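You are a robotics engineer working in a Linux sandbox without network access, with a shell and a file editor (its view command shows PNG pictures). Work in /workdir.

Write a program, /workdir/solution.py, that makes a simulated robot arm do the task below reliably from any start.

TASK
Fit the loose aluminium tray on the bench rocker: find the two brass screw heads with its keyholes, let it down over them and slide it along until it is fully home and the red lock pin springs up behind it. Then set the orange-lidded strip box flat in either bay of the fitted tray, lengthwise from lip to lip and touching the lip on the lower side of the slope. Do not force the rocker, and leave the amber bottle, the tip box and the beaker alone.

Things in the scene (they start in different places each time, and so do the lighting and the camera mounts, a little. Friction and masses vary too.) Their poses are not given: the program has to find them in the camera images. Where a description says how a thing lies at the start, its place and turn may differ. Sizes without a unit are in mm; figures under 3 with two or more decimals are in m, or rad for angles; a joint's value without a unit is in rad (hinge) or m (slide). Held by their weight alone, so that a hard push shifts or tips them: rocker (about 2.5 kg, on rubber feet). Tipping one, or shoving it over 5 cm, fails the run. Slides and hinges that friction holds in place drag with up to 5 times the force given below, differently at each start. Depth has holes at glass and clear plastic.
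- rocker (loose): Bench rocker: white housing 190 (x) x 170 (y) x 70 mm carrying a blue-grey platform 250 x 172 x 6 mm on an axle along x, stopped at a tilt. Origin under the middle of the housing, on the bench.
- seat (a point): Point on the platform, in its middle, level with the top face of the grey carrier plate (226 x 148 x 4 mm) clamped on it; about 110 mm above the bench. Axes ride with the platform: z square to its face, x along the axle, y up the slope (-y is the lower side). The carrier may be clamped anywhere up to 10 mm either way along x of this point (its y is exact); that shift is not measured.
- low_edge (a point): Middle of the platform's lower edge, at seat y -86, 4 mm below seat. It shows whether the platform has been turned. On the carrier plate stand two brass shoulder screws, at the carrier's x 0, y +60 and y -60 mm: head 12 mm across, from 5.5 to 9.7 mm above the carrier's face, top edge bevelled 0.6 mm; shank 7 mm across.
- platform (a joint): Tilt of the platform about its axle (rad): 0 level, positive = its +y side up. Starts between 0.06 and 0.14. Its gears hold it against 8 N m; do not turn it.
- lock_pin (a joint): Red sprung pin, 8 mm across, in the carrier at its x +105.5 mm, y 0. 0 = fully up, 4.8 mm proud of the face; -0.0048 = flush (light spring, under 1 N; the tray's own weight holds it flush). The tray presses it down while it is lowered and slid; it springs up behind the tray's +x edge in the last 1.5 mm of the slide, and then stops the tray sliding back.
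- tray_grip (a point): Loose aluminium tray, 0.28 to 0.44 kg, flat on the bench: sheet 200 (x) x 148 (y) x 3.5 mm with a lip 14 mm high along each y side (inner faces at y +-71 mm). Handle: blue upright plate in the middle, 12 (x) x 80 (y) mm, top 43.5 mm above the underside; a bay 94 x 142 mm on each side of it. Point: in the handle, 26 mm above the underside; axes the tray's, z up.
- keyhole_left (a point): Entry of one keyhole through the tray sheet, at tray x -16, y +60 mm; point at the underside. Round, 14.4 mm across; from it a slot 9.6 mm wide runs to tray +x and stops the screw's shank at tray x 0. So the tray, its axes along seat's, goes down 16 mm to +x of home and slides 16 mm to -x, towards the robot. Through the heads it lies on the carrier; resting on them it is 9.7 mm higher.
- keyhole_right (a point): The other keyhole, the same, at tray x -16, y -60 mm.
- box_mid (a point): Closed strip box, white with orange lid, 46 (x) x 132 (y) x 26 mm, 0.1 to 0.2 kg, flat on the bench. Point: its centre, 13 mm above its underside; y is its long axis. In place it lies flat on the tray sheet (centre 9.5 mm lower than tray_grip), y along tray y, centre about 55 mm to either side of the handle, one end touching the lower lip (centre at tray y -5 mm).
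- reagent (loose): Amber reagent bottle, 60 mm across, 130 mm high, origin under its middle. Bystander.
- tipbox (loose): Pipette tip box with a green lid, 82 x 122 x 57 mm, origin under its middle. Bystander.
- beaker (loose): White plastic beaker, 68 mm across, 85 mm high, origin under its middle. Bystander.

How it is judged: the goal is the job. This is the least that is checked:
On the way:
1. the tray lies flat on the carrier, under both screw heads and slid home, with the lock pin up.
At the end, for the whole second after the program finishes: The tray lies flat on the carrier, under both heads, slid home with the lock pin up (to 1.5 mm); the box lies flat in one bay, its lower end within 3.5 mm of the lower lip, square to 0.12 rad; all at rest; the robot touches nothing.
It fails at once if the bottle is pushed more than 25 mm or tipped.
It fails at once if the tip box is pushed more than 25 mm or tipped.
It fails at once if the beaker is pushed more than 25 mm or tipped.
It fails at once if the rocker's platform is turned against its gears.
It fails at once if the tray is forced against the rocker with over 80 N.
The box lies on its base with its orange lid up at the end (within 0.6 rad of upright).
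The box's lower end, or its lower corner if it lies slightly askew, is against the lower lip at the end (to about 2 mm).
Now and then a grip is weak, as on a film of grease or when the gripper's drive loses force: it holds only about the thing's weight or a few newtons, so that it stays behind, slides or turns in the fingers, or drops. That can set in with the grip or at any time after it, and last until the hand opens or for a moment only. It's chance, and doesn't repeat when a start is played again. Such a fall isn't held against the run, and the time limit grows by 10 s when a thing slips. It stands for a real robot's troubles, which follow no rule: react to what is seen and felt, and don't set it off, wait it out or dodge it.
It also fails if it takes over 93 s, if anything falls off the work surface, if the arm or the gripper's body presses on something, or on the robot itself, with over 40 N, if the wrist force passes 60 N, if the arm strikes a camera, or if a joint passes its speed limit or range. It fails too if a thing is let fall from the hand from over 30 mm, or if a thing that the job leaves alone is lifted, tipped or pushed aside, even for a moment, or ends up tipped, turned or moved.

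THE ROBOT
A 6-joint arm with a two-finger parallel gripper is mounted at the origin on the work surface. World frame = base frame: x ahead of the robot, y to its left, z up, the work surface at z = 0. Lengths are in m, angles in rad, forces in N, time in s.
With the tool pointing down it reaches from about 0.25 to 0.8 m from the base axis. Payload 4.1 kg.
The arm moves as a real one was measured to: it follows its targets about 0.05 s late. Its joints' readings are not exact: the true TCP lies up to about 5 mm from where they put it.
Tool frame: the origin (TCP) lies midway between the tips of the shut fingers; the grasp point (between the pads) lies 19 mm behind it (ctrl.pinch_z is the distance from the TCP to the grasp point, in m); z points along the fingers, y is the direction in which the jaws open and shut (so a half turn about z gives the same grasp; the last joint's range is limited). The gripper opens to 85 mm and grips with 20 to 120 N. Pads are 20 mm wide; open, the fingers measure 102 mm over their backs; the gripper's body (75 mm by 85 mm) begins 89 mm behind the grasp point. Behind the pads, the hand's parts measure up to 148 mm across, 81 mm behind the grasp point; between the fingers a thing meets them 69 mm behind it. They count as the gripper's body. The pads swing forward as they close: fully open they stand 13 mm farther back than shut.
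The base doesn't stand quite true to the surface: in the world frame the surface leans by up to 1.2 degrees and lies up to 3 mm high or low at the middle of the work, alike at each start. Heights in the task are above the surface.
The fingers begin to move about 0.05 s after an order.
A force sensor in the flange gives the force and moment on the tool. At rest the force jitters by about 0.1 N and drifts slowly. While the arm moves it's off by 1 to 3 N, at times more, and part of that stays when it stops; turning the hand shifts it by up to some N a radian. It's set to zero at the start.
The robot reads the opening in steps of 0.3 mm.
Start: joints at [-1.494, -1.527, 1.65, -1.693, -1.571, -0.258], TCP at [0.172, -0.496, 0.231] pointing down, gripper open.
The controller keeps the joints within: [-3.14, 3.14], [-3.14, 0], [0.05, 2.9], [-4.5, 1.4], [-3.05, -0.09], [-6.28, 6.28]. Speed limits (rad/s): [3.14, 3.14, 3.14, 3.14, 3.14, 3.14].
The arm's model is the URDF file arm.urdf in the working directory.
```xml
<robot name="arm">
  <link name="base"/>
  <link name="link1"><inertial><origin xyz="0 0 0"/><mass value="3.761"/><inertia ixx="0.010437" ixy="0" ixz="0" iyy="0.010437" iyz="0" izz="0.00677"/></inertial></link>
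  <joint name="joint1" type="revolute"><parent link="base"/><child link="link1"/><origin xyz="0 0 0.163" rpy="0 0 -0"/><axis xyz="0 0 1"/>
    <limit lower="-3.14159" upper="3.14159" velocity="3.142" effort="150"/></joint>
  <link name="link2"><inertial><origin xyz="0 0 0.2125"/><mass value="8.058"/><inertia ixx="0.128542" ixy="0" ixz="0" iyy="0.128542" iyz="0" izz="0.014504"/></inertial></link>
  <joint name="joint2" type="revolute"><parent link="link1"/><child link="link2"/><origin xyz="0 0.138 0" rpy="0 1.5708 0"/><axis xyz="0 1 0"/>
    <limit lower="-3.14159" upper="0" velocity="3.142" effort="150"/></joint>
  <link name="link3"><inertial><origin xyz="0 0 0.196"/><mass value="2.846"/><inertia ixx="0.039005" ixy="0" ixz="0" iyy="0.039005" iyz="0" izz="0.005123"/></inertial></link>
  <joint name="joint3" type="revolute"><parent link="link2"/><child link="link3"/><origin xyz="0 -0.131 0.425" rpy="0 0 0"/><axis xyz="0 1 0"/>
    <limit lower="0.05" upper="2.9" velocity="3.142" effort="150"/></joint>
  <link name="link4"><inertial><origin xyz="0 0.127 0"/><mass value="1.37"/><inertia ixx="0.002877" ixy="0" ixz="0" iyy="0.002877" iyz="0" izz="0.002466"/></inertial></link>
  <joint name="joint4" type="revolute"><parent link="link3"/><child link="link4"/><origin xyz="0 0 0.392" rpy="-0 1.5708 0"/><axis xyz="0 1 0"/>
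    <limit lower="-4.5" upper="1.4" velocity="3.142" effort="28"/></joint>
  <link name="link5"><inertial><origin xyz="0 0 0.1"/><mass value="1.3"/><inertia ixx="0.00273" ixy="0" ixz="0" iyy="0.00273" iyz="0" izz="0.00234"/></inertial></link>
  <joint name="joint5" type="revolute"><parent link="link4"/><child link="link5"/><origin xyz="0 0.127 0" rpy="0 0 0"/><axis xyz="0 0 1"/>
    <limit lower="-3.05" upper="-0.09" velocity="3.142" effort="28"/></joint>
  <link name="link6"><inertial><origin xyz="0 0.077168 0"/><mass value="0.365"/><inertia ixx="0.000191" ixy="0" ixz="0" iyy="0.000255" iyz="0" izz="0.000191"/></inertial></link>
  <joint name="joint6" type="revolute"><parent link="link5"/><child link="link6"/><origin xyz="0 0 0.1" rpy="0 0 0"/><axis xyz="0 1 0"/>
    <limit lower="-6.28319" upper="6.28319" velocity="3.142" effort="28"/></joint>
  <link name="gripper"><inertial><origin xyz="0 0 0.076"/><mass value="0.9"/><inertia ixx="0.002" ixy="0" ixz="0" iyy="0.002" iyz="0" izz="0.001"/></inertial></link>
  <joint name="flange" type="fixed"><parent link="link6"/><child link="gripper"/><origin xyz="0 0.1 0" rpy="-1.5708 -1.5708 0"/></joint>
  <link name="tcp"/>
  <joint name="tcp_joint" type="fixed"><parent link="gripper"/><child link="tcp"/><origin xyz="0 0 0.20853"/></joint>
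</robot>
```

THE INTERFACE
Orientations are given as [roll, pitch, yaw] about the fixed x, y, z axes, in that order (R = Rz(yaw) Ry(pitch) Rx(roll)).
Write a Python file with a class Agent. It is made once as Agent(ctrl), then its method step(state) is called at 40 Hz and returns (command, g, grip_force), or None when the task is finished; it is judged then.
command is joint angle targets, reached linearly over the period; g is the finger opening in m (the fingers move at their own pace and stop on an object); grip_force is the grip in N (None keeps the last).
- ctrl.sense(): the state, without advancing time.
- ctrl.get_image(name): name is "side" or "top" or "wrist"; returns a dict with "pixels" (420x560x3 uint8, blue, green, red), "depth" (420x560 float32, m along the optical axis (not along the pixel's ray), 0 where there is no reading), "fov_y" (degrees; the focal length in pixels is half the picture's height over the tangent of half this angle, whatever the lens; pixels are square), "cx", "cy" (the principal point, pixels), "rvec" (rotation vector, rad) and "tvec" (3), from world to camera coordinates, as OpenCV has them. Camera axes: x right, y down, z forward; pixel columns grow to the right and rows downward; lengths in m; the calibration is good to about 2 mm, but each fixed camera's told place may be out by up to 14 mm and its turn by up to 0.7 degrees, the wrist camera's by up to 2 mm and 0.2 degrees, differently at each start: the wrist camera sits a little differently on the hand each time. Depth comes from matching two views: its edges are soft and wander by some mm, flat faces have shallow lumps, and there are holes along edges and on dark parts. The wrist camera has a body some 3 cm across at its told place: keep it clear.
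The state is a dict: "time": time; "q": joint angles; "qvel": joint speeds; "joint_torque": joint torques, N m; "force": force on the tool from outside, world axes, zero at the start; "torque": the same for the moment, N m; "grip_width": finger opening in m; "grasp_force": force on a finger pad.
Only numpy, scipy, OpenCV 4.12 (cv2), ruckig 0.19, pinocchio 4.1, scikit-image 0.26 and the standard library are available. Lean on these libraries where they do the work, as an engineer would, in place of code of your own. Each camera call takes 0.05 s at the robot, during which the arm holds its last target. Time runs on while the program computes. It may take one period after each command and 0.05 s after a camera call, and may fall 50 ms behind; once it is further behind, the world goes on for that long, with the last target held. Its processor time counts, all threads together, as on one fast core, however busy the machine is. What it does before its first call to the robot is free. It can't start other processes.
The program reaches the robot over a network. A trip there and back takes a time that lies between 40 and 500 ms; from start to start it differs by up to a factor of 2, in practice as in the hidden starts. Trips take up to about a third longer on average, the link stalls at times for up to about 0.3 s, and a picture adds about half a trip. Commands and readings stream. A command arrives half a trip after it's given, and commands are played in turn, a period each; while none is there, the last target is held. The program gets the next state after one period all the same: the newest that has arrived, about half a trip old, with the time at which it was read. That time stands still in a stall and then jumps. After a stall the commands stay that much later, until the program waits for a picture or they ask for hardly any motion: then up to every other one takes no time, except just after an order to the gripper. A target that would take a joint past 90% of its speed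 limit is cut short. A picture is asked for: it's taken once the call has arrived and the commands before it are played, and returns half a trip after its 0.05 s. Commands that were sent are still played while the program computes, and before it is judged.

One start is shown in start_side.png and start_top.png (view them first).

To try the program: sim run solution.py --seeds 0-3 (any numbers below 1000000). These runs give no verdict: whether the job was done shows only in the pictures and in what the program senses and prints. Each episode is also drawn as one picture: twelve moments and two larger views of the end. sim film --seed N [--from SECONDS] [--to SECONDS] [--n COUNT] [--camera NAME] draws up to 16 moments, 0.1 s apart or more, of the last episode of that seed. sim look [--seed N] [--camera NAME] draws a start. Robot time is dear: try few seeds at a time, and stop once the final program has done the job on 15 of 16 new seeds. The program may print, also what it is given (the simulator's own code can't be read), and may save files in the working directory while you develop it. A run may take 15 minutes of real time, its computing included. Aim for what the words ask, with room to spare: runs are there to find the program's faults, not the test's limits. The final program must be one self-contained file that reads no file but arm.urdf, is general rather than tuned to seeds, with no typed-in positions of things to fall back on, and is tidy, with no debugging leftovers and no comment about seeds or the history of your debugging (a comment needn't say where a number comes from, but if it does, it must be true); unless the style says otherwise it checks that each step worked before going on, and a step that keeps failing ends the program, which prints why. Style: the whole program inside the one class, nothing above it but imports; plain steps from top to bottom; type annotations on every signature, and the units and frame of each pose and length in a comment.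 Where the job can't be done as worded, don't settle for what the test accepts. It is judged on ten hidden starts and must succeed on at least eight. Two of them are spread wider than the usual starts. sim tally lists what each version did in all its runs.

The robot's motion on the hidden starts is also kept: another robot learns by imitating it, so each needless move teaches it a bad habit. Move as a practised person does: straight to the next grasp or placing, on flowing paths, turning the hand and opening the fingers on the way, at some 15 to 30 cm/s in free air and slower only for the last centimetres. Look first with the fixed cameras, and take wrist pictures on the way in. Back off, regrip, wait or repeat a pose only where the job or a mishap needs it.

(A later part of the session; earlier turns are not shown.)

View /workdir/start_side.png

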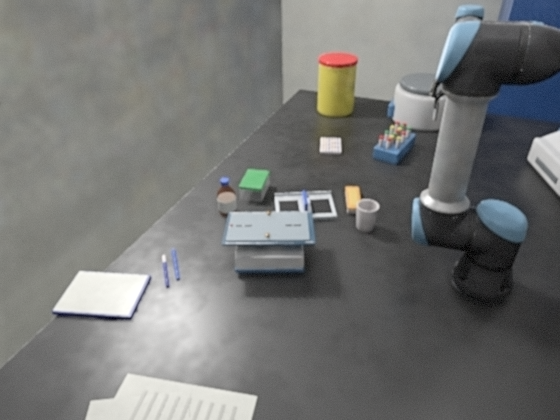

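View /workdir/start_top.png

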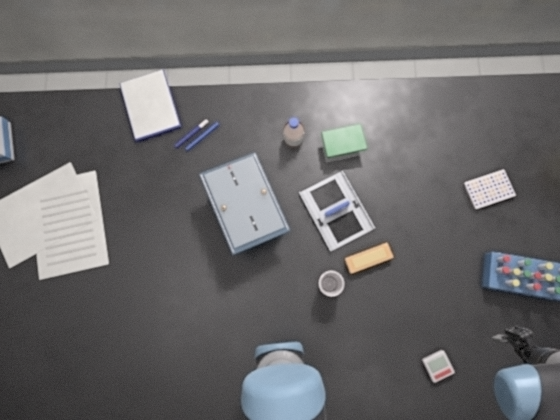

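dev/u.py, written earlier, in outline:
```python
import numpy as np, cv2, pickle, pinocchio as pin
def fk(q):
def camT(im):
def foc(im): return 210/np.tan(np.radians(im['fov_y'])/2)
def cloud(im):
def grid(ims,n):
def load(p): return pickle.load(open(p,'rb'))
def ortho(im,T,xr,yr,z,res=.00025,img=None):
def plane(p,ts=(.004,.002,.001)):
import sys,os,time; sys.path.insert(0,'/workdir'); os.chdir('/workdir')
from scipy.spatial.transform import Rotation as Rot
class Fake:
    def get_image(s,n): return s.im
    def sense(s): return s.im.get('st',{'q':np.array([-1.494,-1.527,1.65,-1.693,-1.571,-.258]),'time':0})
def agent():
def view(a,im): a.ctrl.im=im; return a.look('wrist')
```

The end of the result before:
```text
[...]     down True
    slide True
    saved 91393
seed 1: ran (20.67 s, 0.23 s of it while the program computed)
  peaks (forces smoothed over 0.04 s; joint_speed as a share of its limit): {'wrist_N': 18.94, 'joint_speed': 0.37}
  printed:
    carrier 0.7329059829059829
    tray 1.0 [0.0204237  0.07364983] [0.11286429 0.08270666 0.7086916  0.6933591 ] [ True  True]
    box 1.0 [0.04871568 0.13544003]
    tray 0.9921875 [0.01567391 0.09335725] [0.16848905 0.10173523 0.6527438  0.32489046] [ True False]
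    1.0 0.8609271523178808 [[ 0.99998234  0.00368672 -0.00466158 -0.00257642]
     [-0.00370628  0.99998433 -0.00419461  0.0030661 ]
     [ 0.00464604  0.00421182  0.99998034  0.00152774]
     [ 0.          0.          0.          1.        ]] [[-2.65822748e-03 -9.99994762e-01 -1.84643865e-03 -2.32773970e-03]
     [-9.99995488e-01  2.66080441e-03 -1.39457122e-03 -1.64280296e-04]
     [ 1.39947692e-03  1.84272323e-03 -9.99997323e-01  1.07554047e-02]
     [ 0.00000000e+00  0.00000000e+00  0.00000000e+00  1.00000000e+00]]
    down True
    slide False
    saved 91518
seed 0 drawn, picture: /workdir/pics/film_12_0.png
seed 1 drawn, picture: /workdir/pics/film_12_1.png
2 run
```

```bash
cd /workdir/dev; cat > pics.py <<'E'
from u import *
pics,log=load(f'data/s{sys.argv[1]}.pkl'); sel=[int(x) for x in sys.argv[2:]] or range(len(pics)); o=[]
for i in sel:
    p=pics[i]['pixels'].copy(); cv2.putText(p,'%d t=%.1f'%(i,pics[i]['st']['time']),(5,18),0,.6,(0,255,255),1); o.append(p)
cv2.imwrite(f'pics/p{sys.argv[1]}.png',grid(o,3))
E
python pics.py 0 2 3 4 5 6 7; python pics.py 1 2 3 4 5 6 7
python -c "
from u import *
for sd in (0,1):
  pics,log=load(f'data/s{sd}.pkl'); R=fk(pics[4]['q']); i0=pics[4]['i']; f0=log[i0][0]['force']
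  for i in list(range(pics[1]['i']+25,pics[2]['i'],2))[:30]: print(i,log[i][0]['grip_width'],log[i][0]['grasp_force'],log[i][2],log[i][0]['force'].round(1)) if sd==0 else 0
  for i in list(range(i0,pics[5]['i']-50,12))+list(range(pics[5]['i']-50,pics[5]['i']+30,2))+list(range(pics[5]['i']+30,pics[6]['i']-45,12))+list(range(pics[6]['i']-45,pics[6]['i']+20,3)):
    s,q,g=log[i]; print(i,'%.2f'%s['time'],((inv(R)@fk(q))[:3,3]*1e3).round(2),((inv(R)@fk(s['q']))[:3,3]*1e3).round(2),(R[:3,:3].T@(s['force']-f0)).round(1),(R[:3,:3].T@(s['torque']-log[i0][0]['torque'])).round(2))
"
```

View /workdir/pics/p0.png

View /workdir/pics/p1.png

```text
124 0.039931999999999995 0.0 0.04 [-1.  -0.4 -0.4]
126 0.039931999999999995 0.0 0.04 [-0.6  0.1 -0.2]
128 0.039931999999999995 0.0 0.04 [-0.6 -0.2 -1.4]
130 0.039931999999999995 0.0 0.04 [-0.9  0.  -0.9]
132 0.039931999999999995 0.0 0.04 [-0.4  0.5 -1.4]
134 0.039931999999999995 0.0 0.0 [-1.   0.4 -0.6]
136 0.039931999999999995 0.0 0.0 [-0.9  0.8 -0.5]
138 0.039931999999999995 0.0 0.0 [-1.   0.7 -0. ]
140 0.039335999999999996 0.0 0.0 [-0.9  0.7  0.1]
142 0.03278 0.0 0.0 [-0.9  0.3  0. ]
144 0.02533 0.0 0.0 [-0.9  0.6 -0.1]
146 0.016687999999999998 0.0 0.0 [-0.9  0.7 -0. ]
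148 0.009833999999999999 48.606852293014526 0.0 [-9.3  2.9 16.7]
150 0.008046 80.98941441625357 0.0 [-8.2  0.8  8.1]
152 0.008046 81.08550287783146 0.0 [-8.1  0.9  9. ]
154 0.008046 81.07677424326539 0.0 [-8.3  0.8  9. ]
156 0.008046 81.07748452574015 0.0 [-8.3  0.7  8.8]
264 7.64 [-0.    0.    0.01] [0.21 0.3  0.5 ] [0. 0. 0.] [0. 0. 0.]
276 8.17 [-0.    0.    1.19] [0.15 0.24 0.91] [ 0.1  0.2 -0. ] [ 0.    0.02 -0.02]
288 8.46 [-0.    0.    2.39] [0.17 0.23 2.07] [ 0.3  0.2 -0.4] [ 0.    0.02 -0.  ]
300 8.76 [-0.01  0.    3.59] [0.16 0.23 3.26] [ 0.2  0.1 -0.2] [-0.01  0.02 -0.01]
312 9.06 [-0.01  0.    4.79] [0.16 0.23 4.46] [ 0.9  0.6 -0.2] [-0.01  0.03 -0.  ]
324 9.36 [-0.01  0.    5.99] [0.16 0.23 5.63] [ 0.4  0.3 -0.3] [-0.01  0.02 -0.01]
336 9.67 [-0.01  0.    7.19] [0.15 0.23 6.66] [ 1.2  0.4 -0.4] [0.   0.03 0.  ]
348 9.97 [-0.01  0.01  8.39] [0.15 0.23 7.86] [ 1.4  0.4 -0.4] [ 0.01  0.04 -0.  ]
360 10.26 [-0.02  0.01  9.59] [0.16 0.22 9.01] [ 1.   0.5 -0.8] [-0.02  0.08  0.02]
372 10.56 [-0.02  0.01 10.79] [ 0.16  0.23 10.2 ] [ 0.8  0.7 -1. ] [-0.04  0.07  0.01]
377 10.68 [-0.02  0.01 11.29] [ 0.16  0.22 10.7 ] [ 0.7  0.3 -1.1] [-0.05  0.08  0.01]
379 10.73 [-0.02  0.01 11.49] [ 0.15  0.23 10.9 ] [ 0.9  0.5 -0.9] [-0.06  0.08  0.01]
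381 10.78 [-0.02  0.01 11.69] [ 0.16  0.23 11.09] [ 1.   0.7 -1.2] [-0.09  0.08  0.02]
383 10.84 [-0.02  0.01 11.89] [ 0.15  0.23 11.32] [ 0.7  0.6 -1.2] [-0.07  0.06  0.02]
385 10.88 [-0.02  0.01 12.09] [ 0.15  0.23 11.48] [ 0.7  0.8 -1.5] [-0.07  0.08  0.01]
387 10.93 [-0.02  0.01 12.29] [ 0.14  0.23 11.65] [ 0.8  0.8 -1. ] [-0.08  0.07  0.01]
389 10.98 [-0.02  0.01 12.49] [ 0.14  0.23 11.89] [ 0.6  0.6 -1. ] [-0.1   0.07  0.01]
391 11.03 [-0.02  0.01 12.69] [ 0.15  0.23 12.08] [ 0.8  0.8 -1.1] [-0.1   0.08  0.01]
393 11.08 [-0.02  0.01 12.89] [ 0.14  0.23 12.29] [ 1.   0.7 -0.7] [-0.1   0.08  0.01]
395 11.13 [-0.02  0.01 13.09] [ 0.14  0.23 12.48] [ 1.2  0.7 -0.9] [-0.11  0.09  0.01]
397 11.18 [-0.02  0.01 13.29] [ 0.15  0.23 12.69] [ 0.9  1.  -0.7] [-0.11  0.09  0.02]
399 11.24 [-0.02  0.01 13.49] [ 0.14  0.23 12.91] [ 1.1  1.  -0.8] [-0.13  0.13 -0.  ]
401 11.28 [-0.02  0.01 13.69] [ 0.15  0.22 13.05] [ 1.6  1.  -1.6] [-0.17  0.19  0.01]
403 11.34 [-0.02  0.01 13.89] [ 0.16  0.17 13.24] [ 1.6  1.1 -2.2] [-0.2   0.23  0.01]
405 11.38 [-0.02  0.01 14.09] [ 0.17  0.15 13.36] [ 2.2  1.7 -4.8] [-0.41  0.31  0.  ]
407 11.43 [-0.02  0.01 14.29] [ 0.15  0.1  13.4 ] [ 2.5  2.9 -7.3] [-0.79  0.52  0.02]
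409 11.48 [-0.02  0.01 14.49] [ 0.14  0.07 13.45] [ 3.3  3.9 -9.6] [-1.09  0.7   0.02]
411 11.53 [-0.02  0.01 14.59] [ 0.12  0.04 13.49] [  3.9   4.9 -12.5] [-1.4   0.85  0.01]
413 11.58 [-0.02  0.01 14.59] [ 0.1   0.01 13.53] [  4.4   5.8 -14.5] [-1.71  1.01  0.02]
415 11.63 [-0.02  0.01 14.59] [ 0.09 -0.02 13.58] [  5.    7.  -17.3] [-2.03  1.18  0.02]
417 11.68 [-0.02  0.01 14.59] [ 0.07 -0.04 13.62] [  5.3   7.8 -19.7] [-2.33  1.35  0.01]
419 11.73 [-0.02  0.01 14.59] [ 0.06 -0.08 13.64] [  5.8   8.4 -21.1] [-2.56  1.49  0.01]
421 11.78 [-0.02  0.01 14.59] [ 0.06 -0.07 13.64] [  5.7   8.1 -20.5] [-2.51  1.47  0.01]
423 11.83 [-0.02  0.01 14.59] [ 0.06 -0.07 13.63] [  5.8   8.3 -20.2] [-2.49  1.46  0.02]
425 11.89 [-0.02  0.01 14.59] [ 0.05 -0.07 13.63] [  5.8   7.9 -20.1] [-2.48  1.44  0.02]
427 11.93 [-0.02  0.01 14.57] [ 0.06 -0.07 13.63] [  5.8   8.2 -20.2] [-2.47  1.46  0.02]
429 12.20 [-0.02  0.01 14.27] [ 0.06 -0.07 13.63] [  5.7   8.1 -20.2] [-2.48  1.44  0.01]
431 12.26 [-0.02  0.01 13.77] [ 0.06 -0.07 13.63] [  5.7   8.1 -20.1] [-2.48  1.45  0.01]
433 12.29 [-0.02  0.01 13.59] [ 0.07 -0.07 13.63] [  5.8   8.2 -20. ] [-2.44  1.44  0.  ]
435 12.35 [-0.02  0.01 13.59] [ 0.09 -0.03 13.56] [  5.    6.8 -16. ] [-2.02  1.25  0.02]
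437 12.40 [-0.02  0.01 13.59] [ 0.17  0.03 13.43] [ 3.8  4.4 -8.9] [-1.2   0.88  0.01]
439 12.46 [-0.02  0.01 13.59] [ 0.2   0.08 13.39] [ 3.2  3.  -6.4] [-0.79  0.71  0.01]
441 12.50 [-0.02  0.01 13.59] [ 0.2   0.03 13.4 ] [ 3.2  2.7 -7.7] [-0.8   0.72  0.01]
443 12.56 [-0.02  0.01 13.59] [ 0.19  0.03 13.4 ] [ 3.3  3.  -7.9] [-0.83  0.72  0.01]
445 12.60 [-0.02  0.01 13.59] [ 0.19  0.04 13.41] [ 3.3  2.7 -8.1] [-0.84  0.74  0.02]
447 12.65 [-0.02  0.02 13.59] [ 0.19  0.04 13.41] [ 3.2  2.9 -8.1] [-0.84  0.74  0.02]
449 12.69 [-0.02  0.23 13.59] [ 0.19  0.03 13.41] [ 3.3  3.  -8. ] [-0.84  0.74  0.01]
451 12.74 [-0.02  0.48 13.59] [ 0.19  0.03 13.41] [ 3.3  2.9 -8.1] [-0.84  0.74  0.01]
453 12.81 [-0.02  0.73 13.59] [ 0.19  0.05 13.42] [ 2.8  2.6 -8. ] [-0.79  0.72  0.01]
455 12.85 [-0.02  0.98 13.59] [ 0.16  0.11 13.41] [ 3.   1.5 -7.3] [-0.45  0.63 -0.  ]
457 12.90 [-0.02  1.23 13.59] [ 0.14  0.22 13.39] [ 2.2 -0.8 -5.8] [0.17 0.44 0.01]
469 13.20 [-0.02  2.73 13.59] [ 0.07  1.42 13.36] [ 0.7 -3.2 -4.9] [0.8  0.02 0.01]
481 13.51 [-0.02  4.23 13.58] [ 0.05  2.96 13.35] [ 0.7 -2.7 -4.8] [ 0.79 -0.    0.  ]
493 13.81 [-0.02  5.73 13.58] [ 0.05  4.46 13.34] [ 0.9 -3.1 -4.7] [0.81 0.   0.01]
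505 14.10 [-0.02  7.23 13.58] [ 0.05  5.9  13.34] [ 0.5 -2.8 -5.1] [ 0.81 -0.   -0.01]
517 14.41 [-0.01  8.73 13.58] [ 0.05  7.39 13.32] [ 0.7 -3.2 -5. ] [0.83 0.01 0.01]
529 14.70 [-0.01 10.23 13.58] [ 0.05  8.85 13.31] [ 0.8 -3.5 -4.7] [ 0.84 -0.    0.01]
541 15.00 [-0.01 11.73 13.58] [ 0.05 10.33 13.3 ] [ 0.9 -3.4 -4.6] [ 0.85  0.   -0.01]
553 15.30 [-0.01 13.23 13.58] [ 0.05 11.83 13.3 ] [ 1.  -3.7 -5. ] [0.87 0.02 0.01]
565 15.60 [-0.01 14.73 13.58] [ 0.05 13.32 13.29] [ 1.3 -3.8 -5.1] [ 0.87  0.01 -0.  ]
568 15.68 [-0.01 15.1  13.58] [ 0.05 13.74 13.3 ] [ 0.8 -3.5 -5.2] [0.73 0.01 0.01]
571 15.76 [-0.01 15.48 13.58] [ 0.05 14.16 13.3 ] [ 0.4 -3.7 -5.1] [ 0.76 -0.01 -0.  ]
574 15.82 [-0.01 15.85 13.58] [ 0.04 14.49 13.29] [ 0.7 -3.2 -4.8] [ 0.74  0.   -0.01]
577 15.90 [-0.01 16.23 13.58] [ 0.04 14.86 13.29] [ 0.6 -2.8 -5.2] [0.67 0.01 0.01]
580 15.97 [-0.01 16.6  13.58] [ 0.04 15.21 13.28] [ 0.1 -3.2 -4.8] [ 0.86 -0.03  0.01]
583 16.06 [-0.01 16.98 13.58] [ 0.05 15.61 13.28] [ 0.4 -3.8 -4.8] [ 0.88 -0.02  0.  ]
586 16.12 [-0.01 17.35 13.58] [ 0.04 15.94 13.28] [ 0.3 -3.6 -4.7] [ 0.87 -0.02 -0.01]
589 16.20 [-0.01 17.73 13.58] [ 0.05 16.31 13.28] [ 0.6 -3.7 -4.8] [ 0.89 -0.01 -0.  ]
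592 16.27 [-0.01 18.1  13.58] [ 0.05 16.68 13.27] [ 0.5 -3.6 -5.2] [ 0.88 -0.01 -0.01]
595 16.35 [-0.01 18.48 13.58] [ 0.05 17.02 13.27] [ 0.5 -4.2 -4.7] [ 1.14 -0.05 -0.02]
598 16.40 [-0.01 18.6  13.58] [ 0.05 17.19 13.26] [ 0.5 -5.3 -3.9] [ 1.49 -0.1  -0.02]
601 16.51 [-0.01 18.6  13.58] [ 0.07 17.47 13.19] [-0.2 -8.5 -2.7] [ 2.32 -0.19 -0.04]
604 16.57 [-0.01 18.6  13.58] [ 0.08 17.52 13.16] [-0.5 -9.1 -2.6] [ 2.46 -0.24 -0.03]
607 16.66 [-0.01 18.6  13.58] [ 0.08 17.56 13.15] [-0.3 -9.3 -2.5] [ 2.55 -0.25 -0.04]
610 16.73 [-0.01 18.6  13.58] [ 0.08 17.56 13.15] [-0.5 -9.2 -2.3] [ 2.54 -0.25 -0.05]
613 16.80 [-0.01 18.6  13.58] [ 0.08 17.56 13.15] [-0.4 -9.3 -2.7] [ 2.52 -0.25 -0.05]
616 17.08 [-0.01 18.6  13.58] [ 0.08 17.56 13.15] [-0.5 -9.3 -2.6] [ 2.53 -0.24 -0.05]
619 17.15 [-0.01 18.6  13.58] [ 0.09 17.56 13.15] [-0.1 -9.1 -2.4] [ 2.52 -0.25 -0.05]
622 17.23 [-0.01 18.6  13.58] [ 0.1  18.16 13.45] [ 0.4  0.5 -3.5] [-0.07 -0.11 -0.01]
625 17.30 [-0.01 18.6  13.58] [ 0.04 18.57 13.6 ] [ 0.5  0.2 -3.6] [-0.   -0.1  -0.01]
628 17.38 [-0.01 18.6  13.58] [ 0.01 18.59 13.58] [ 0.4 -0.1 -3.6] [-0.01 -0.11 -0.  ]
631 17.45 [-0.   18.6  13.22] [-0.01 18.59 13.57] [ 0.4  0.1 -3.7] [ 0.   -0.09  0.02]
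290 8.38 [-0.   -0.    0.01] [0.01 0.38 0.45] [0. 0. 0.] [0. 0. 0.]
302 8.93 [-0.   -0.    1.19] [0.03 0.26 0.78] [-0.1  0.2 -0.2] [0.03 0.02 0.01]
314 9.22 [-0.   -0.    2.39] [0.02 0.27 1.99] [ 0.  -0.4 -0.2] [ 0.03 -0.01 -0.01]
326 9.53 [-0.01 -0.01  3.59] [0.03 0.26 3.15] [-0.1 -0.1 -0.1] [0.04 0.   0.01]
338 9.82 [-0.01 -0.01  4.79] [0.03 0.26 4.32] [-0.3 -0.2 -0.4] [0.04 0.01 0.01]
350 10.12 [-0.01 -0.01  5.99] [0.02 0.26 5.55] [-0.2 -0.1 -0.4] [0.03 0.01 0.  ]
362 10.43 [-0.01 -0.01  7.19] [0.02 0.26 6.76] [-0.1 -0.3 -0.3] [ 0.03  0.   -0.  ]
374 10.72 [-0.01 -0.02  8.39] [0.02 0.26 7.96] [ 0.1 -0.4  0.1] [ 0.03 -0.   -0.  ]
386 11.03 [-0.01 -0.02  9.59] [0.01 0.25 9.13] [-0.3 -0.6 -0.4] [ 0.   -0.03 -0.01]
398 11.32 [-0.02 -0.02 10.79] [-0.    0.24 10.32] [ 0.1 -0.3 -0.4] [-0.02 -0.03 -0.02]
401 11.40 [-0.02 -0.02 11.09] [ 0.    0.25 10.61] [ 0.  -0.3 -0.6] [-0.04 -0.02 -0.01]
403 11.44 [-0.02 -0.02 11.29] [ 0.    0.25 10.79] [ 0.3 -0.1 -0.6] [-0.03 -0.03 -0.01]
405 11.50 [-0.02 -0.02 11.49] [-0.    0.24 11.01] [ 0.1 -0.2 -0.6] [-0.04 -0.03 -0.02]
407 11.55 [-0.02 -0.02 11.69] [-0.    0.25 11.22] [ 0.  -0.3 -0.8] [-0.05 -0.03 -0.02]
409 11.60 [-0.02 -0.02 11.89] [ 0.01  0.24 11.41] [-0.2 -0.1 -0.6] [-0.05 -0.02 -0.02]
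411 11.65 [-0.02 -0.02 12.09] [-0.01  0.24 11.61] [ 0.1 -0.1 -0.6] [-0.05 -0.02 -0.02]
413 11.69 [-0.02 -0.02 12.29] [ 0.    0.24 11.78] [ 0.1  0.1 -0.5] [-0.05 -0.03 -0.01]
415 11.74 [-0.02 -0.02 12.49] [-0.01  0.24 11.97] [ 0.1 -0.2 -0.6] [-0.07 -0.04 -0.03]
417 11.79 [-0.02 -0.02 12.69] [ 0.    0.24 12.17] [ 0.1  0.1 -0.4] [-0.07 -0.04 -0.01]
419 11.84 [-0.02 -0.02 12.89] [ 0.    0.24 12.37] [ 0.4  0.4 -0.8] [-0.07 -0.03 -0.01]
421 11.90 [-0.02 -0.02 13.09] [-0.    0.24 12.6 ] [-0.   0.2 -0.7] [-0.07 -0.04 -0.01]
423 11.95 [-0.02 -0.02 13.29] [-0.    0.25 12.8 ] [ 0.3  0.3 -0.7] [-0.07 -0.04 -0.01]
425 12.00 [-0.02 -0.02 13.49] [-0.01  0.24 13.  ] [ 0.6  0.2 -0.5] [-0.08 -0.03 -0.03]
427 12.05 [-0.02 -0.03 13.69] [ 0.02  0.23 13.18] [ 0.7  0.2 -1.7] [-0.14  0.04 -0.02]
429 12.10 [-0.02 -0.03 13.89] [ 0.05  0.2  13.33] [ 0.8  1.  -4.4] [-0.43  0.07 -0.01]
431 12.14 [-0.02 -0.03 14.09] [ 0.06  0.16 13.37] [ 0.8  2.6 -6.9] [-0.85  0.05 -0.03]
433 12.20 [-0.02 -0.03 14.29] [ 0.06  0.12 13.43] [  0.7   3.9 -10. ] [-1.29  0.05 -0.02]
435 12.24 [-0.02 -0.03 14.39] [ 0.05  0.09 13.46] [  0.9   5.1 -12.8] [-1.62  0.06 -0.01]
437 12.29 [-0.02 -0.03 14.39] [ 0.05  0.05 13.5 ] [  0.8   6.2 -15.6] [-1.99  0.06 -0.02]
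439 12.35 [-0.02 -0.03 14.39] [ 0.05  0.01 13.55] [  1.1   7.8 -18.7] [-2.44  0.07 -0.  ]
441 12.40 [-0.02 -0.03 14.39] [ 0.06 -0.02 13.59] [  1.1   9.1 -21.4] [-2.82  0.08 -0.  ]
443 12.45 [-0.02 -0.03 14.39] [ 0.05 -0.03 13.59] [  1.    9.1 -21.2] [-2.84  0.09 -0.01]
445 12.50 [-0.02 -0.03 14.39] [ 0.05 -0.03 13.58] [  0.8   8.8 -20.5] [-2.78  0.08 -0.01]
447 12.55 [-0.02 -0.03 14.39] [ 0.05 -0.02 13.58] [  0.9   8.9 -20.6] [-2.76  0.09 -0.  ]
449 12.60 [-0.02 -0.03 14.39] [ 0.05 -0.03 13.58] [  1.    9.  -20.6] [-2.76  0.09 -0.01]
451 12.65 [-0.02 -0.03 14.37] [ 0.05 -0.02 13.58] [  0.8   8.8 -20.6] [-2.77  0.08 -0.01]
453 12.94 [-0.02 -0.03 14.07] [ 0.05 -0.03 13.58] [  1.    8.9 -20.5] [-2.76  0.09 -0.02]
455 12.99 [-0.02 -0.02 13.57] [ 0.05 -0.03 13.58] [  0.8   8.8 -20.6] [-2.77  0.08 -0.01]
457 13.03 [-0.02 -0.02 13.39] [ 0.05 -0.03 13.58] [  0.8   8.8 -20.5] [-2.76  0.09 -0.02]
459 13.08 [-0.02 -0.02 13.39] [ 0.05 -0.02 13.55] [  0.8   8.4 -19.1] [-2.58  0.1  -0.01]
461 13.14 [-0.02 -0.02 13.39] [ 0.08  0.09 13.42] [  1.    5.2 -10.5] [-1.57  0.15 -0.01]
463 13.19 [-0.02 -0.02 13.39] [ 0.1   0.16 13.34] [ 1.2  2.8 -4.8] [-0.8   0.2  -0.02]
465 13.24 [-0.02 -0.02 13.39] [ 0.11  0.16 13.35] [ 1.4  2.7 -6. ] [-0.78  0.2  -0.02]
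467 13.29 [-0.02 -0.02 13.39] [ 0.11  0.14 13.36] [ 1.1  2.7 -6.6] [-0.78  0.2  -0.02]
469 13.34 [-0.02 -0.02 13.39] [ 0.11  0.13 13.35] [ 1.   2.7 -6.8] [-0.81  0.22 -0.02]
471 13.38 [-0.02 -0.01 13.39] [ 0.12  0.13 13.36] [ 1.   2.7 -6.9] [-0.82  0.21 -0.02]
473 13.44 [-0.02  0.19 13.39] [ 0.11  0.13 13.35] [ 1.3  2.9 -6.8] [-0.82  0.21 -0.03]
475 13.49 [-0.02  0.44 13.39] [ 0.11  0.13 13.35] [ 1.2  2.7 -6.8] [-0.81  0.21 -0.04]
477 13.54 [-0.02  0.69 13.39] [ 0.11  0.14 13.37] [ 1.2  2.7 -6.8] [-0.82  0.2  -0.01]
479 13.59 [-0.02  0.94 13.39] [ 0.12  0.16 13.36] [ 1.4  1.9 -6.6] [-0.65  0.2  -0.02]
481 13.63 [-0.02  1.19 13.39] [ 0.11  0.22 13.35] [ 1.3  0.3 -5. ] [-0.1   0.19 -0.02]
493 13.94 [-0.01  2.69 13.39] [ 0.04  1.52 13.33] [-0.1 -2.5 -3.1] [ 0.57 -0.07  0.03]
505 14.23 [-0.01  4.19 13.39] [ 0.04  2.97 13.33] [-0.2 -2.8 -3.6] [ 0.57 -0.07  0.02]
517 14.54 [-0.    5.69 13.4 ] [ 0.04  4.51 13.33] [-0.5 -2.6 -3.4] [ 0.58 -0.07  0.02]
529 14.83 [ 0.    7.19 13.4 ] [ 0.04  5.96 13.32] [-0.4 -2.8 -3.5] [ 0.58 -0.08  0.02]
541 15.14 [ 0.    8.69 13.4 ] [ 0.05  7.5  13.32] [ 0.1 -2.5 -3.8] [ 0.58 -0.07  0.03]
553 15.43 [ 0.01 10.19 13.41] [ 0.05  8.95 13.32] [ 0.1 -2.7 -3.8] [ 0.61 -0.07  0.02]
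565 15.73 [ 0.01 11.69 13.41] [ 0.05 10.21 13.32] [-0.2 -2.7 -3.2] [ 0.62 -0.08  0.01]
577 16.04 [ 0.02 13.19 13.41] [ 0.07 11.73 13.32] [-0.2 -2.  -3.3] [ 0.61 -0.06  0.03]
589 16.34 [ 0.02 14.69 13.41] [ 0.06 13.22 13.31] [-0.  -2.4 -3.7] [ 0.61 -0.07  0.03]
597 16.54 [ 0.02 15.69 13.42] [ 0.07 14.25 13.32] [-0.2 -1.7 -4.3] [ 0.49 -0.08  0.01]
600 16.61 [ 0.02 16.07 13.42] [ 0.06 14.59 13.32] [-0.2 -2.  -4.1] [ 0.51 -0.07  0.03]
603 16.69 [ 0.03 16.44 13.42] [ 0.07 15.   13.32] [-0.1 -2.  -4.4] [ 0.5  -0.07  0.02]
606 16.76 [ 0.03 16.82 13.42] [ 0.07 15.33 13.32] [-0.2 -1.8 -4.4] [ 0.49 -0.08  0.03]
609 16.84 [ 0.03 17.19 13.42] [ 0.06 15.74 13.32] [-0.2 -2.4 -3.8] [ 0.6  -0.08  0.02]
612 16.91 [ 0.03 17.57 13.42] [ 0.06 16.05 13.31] [-0.1 -2.5 -3.6] [ 0.62 -0.08  0.02]
615 16.98 [ 0.03 17.94 13.42] [ 0.07 16.42 13.3 ] [-0.1 -2.3 -4.1] [ 0.62 -0.08  0.01]
618 17.06 [ 0.03 18.32 13.42] [ 0.06 16.79 13.31] [-0.1 -2.4 -4.2] [ 0.63 -0.09  0.01]
621 17.14 [ 0.03 18.69 13.42] [ 0.07 17.21 13.3 ] [-0.3 -2.8 -3.7] [ 0.7  -0.08  0.02]
624 17.22 [ 0.03 18.97 13.42] [ 0.07 17.53 13.31] [-0.6 -3.9 -3. ] [ 1.01 -0.13 -0.05]
627 17.29 [ 0.03 18.98 13.42] [ 0.05 17.81 13.29] [-0.4 -5.7 -2.1] [ 1.51 -0.13 -0.08]
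630 17.36 [ 0.03 18.98 13.42] [ 0.06 17.98 13.24] [-0.4 -7.8 -1.4] [ 2.05 -0.14 -0.08]
633 17.44 [ 0.03 18.98 13.42] [ 0.07 18.18 13.17] [-0.5 -9.7 -0.5] [ 2.67 -0.14 -0.1 ]
636 17.52 [ 0.03 18.98 13.42] [ 0.08 18.2  13.16] [-0.5 -9.9 -0.4] [ 2.65 -0.17 -0.1 ]
639 17.59 [ 0.03 18.98 13.42] [ 0.07 18.19 13.15] [-0.6 -9.8 -0.6] [ 2.64 -0.16 -0.1 ]
642 17.66 [ 0.03 18.98 13.42] [ 0.07 18.18 13.15] [-0.6 -9.6 -0.4] [ 2.65 -0.17 -0.09]
645 17.99 [ 0.03 18.98 13.42] [ 0.08 18.19 13.16] [-0.7 -9.7 -0.5] [ 2.62 -0.17 -0.1 ]
648 18.07 [ 0.03 18.98 13.42] [ 0.07 18.19 13.16] [-0.8 -9.7 -0.7] [ 2.64 -0.16 -0.1 ]
651 18.14 [ 0.03 18.98 13.42] [ 0.07 18.43 13.31] [-0.1  0.1 -3.7] [-0.08 -0.07 -0.02]
654 18.20 [ 0.03 18.98 13.42] [ 0.05 18.94 13.46] [-0.3 -0.6 -4.4] [ 0.02 -0.11 -0.01]
657 18.29 [ 0.03 18.98 13.42] [ 0.04 18.97 13.43] [-0.2 -0.4 -4.3] [ 0.02 -0.11 -0.01]
660 18.37 [ 0.03 18.98 13.07] [ 0.03 18.97 13.42] [-0.2 -0.6 -4.6] [ 0.03 -0.11 -0.  ]
```

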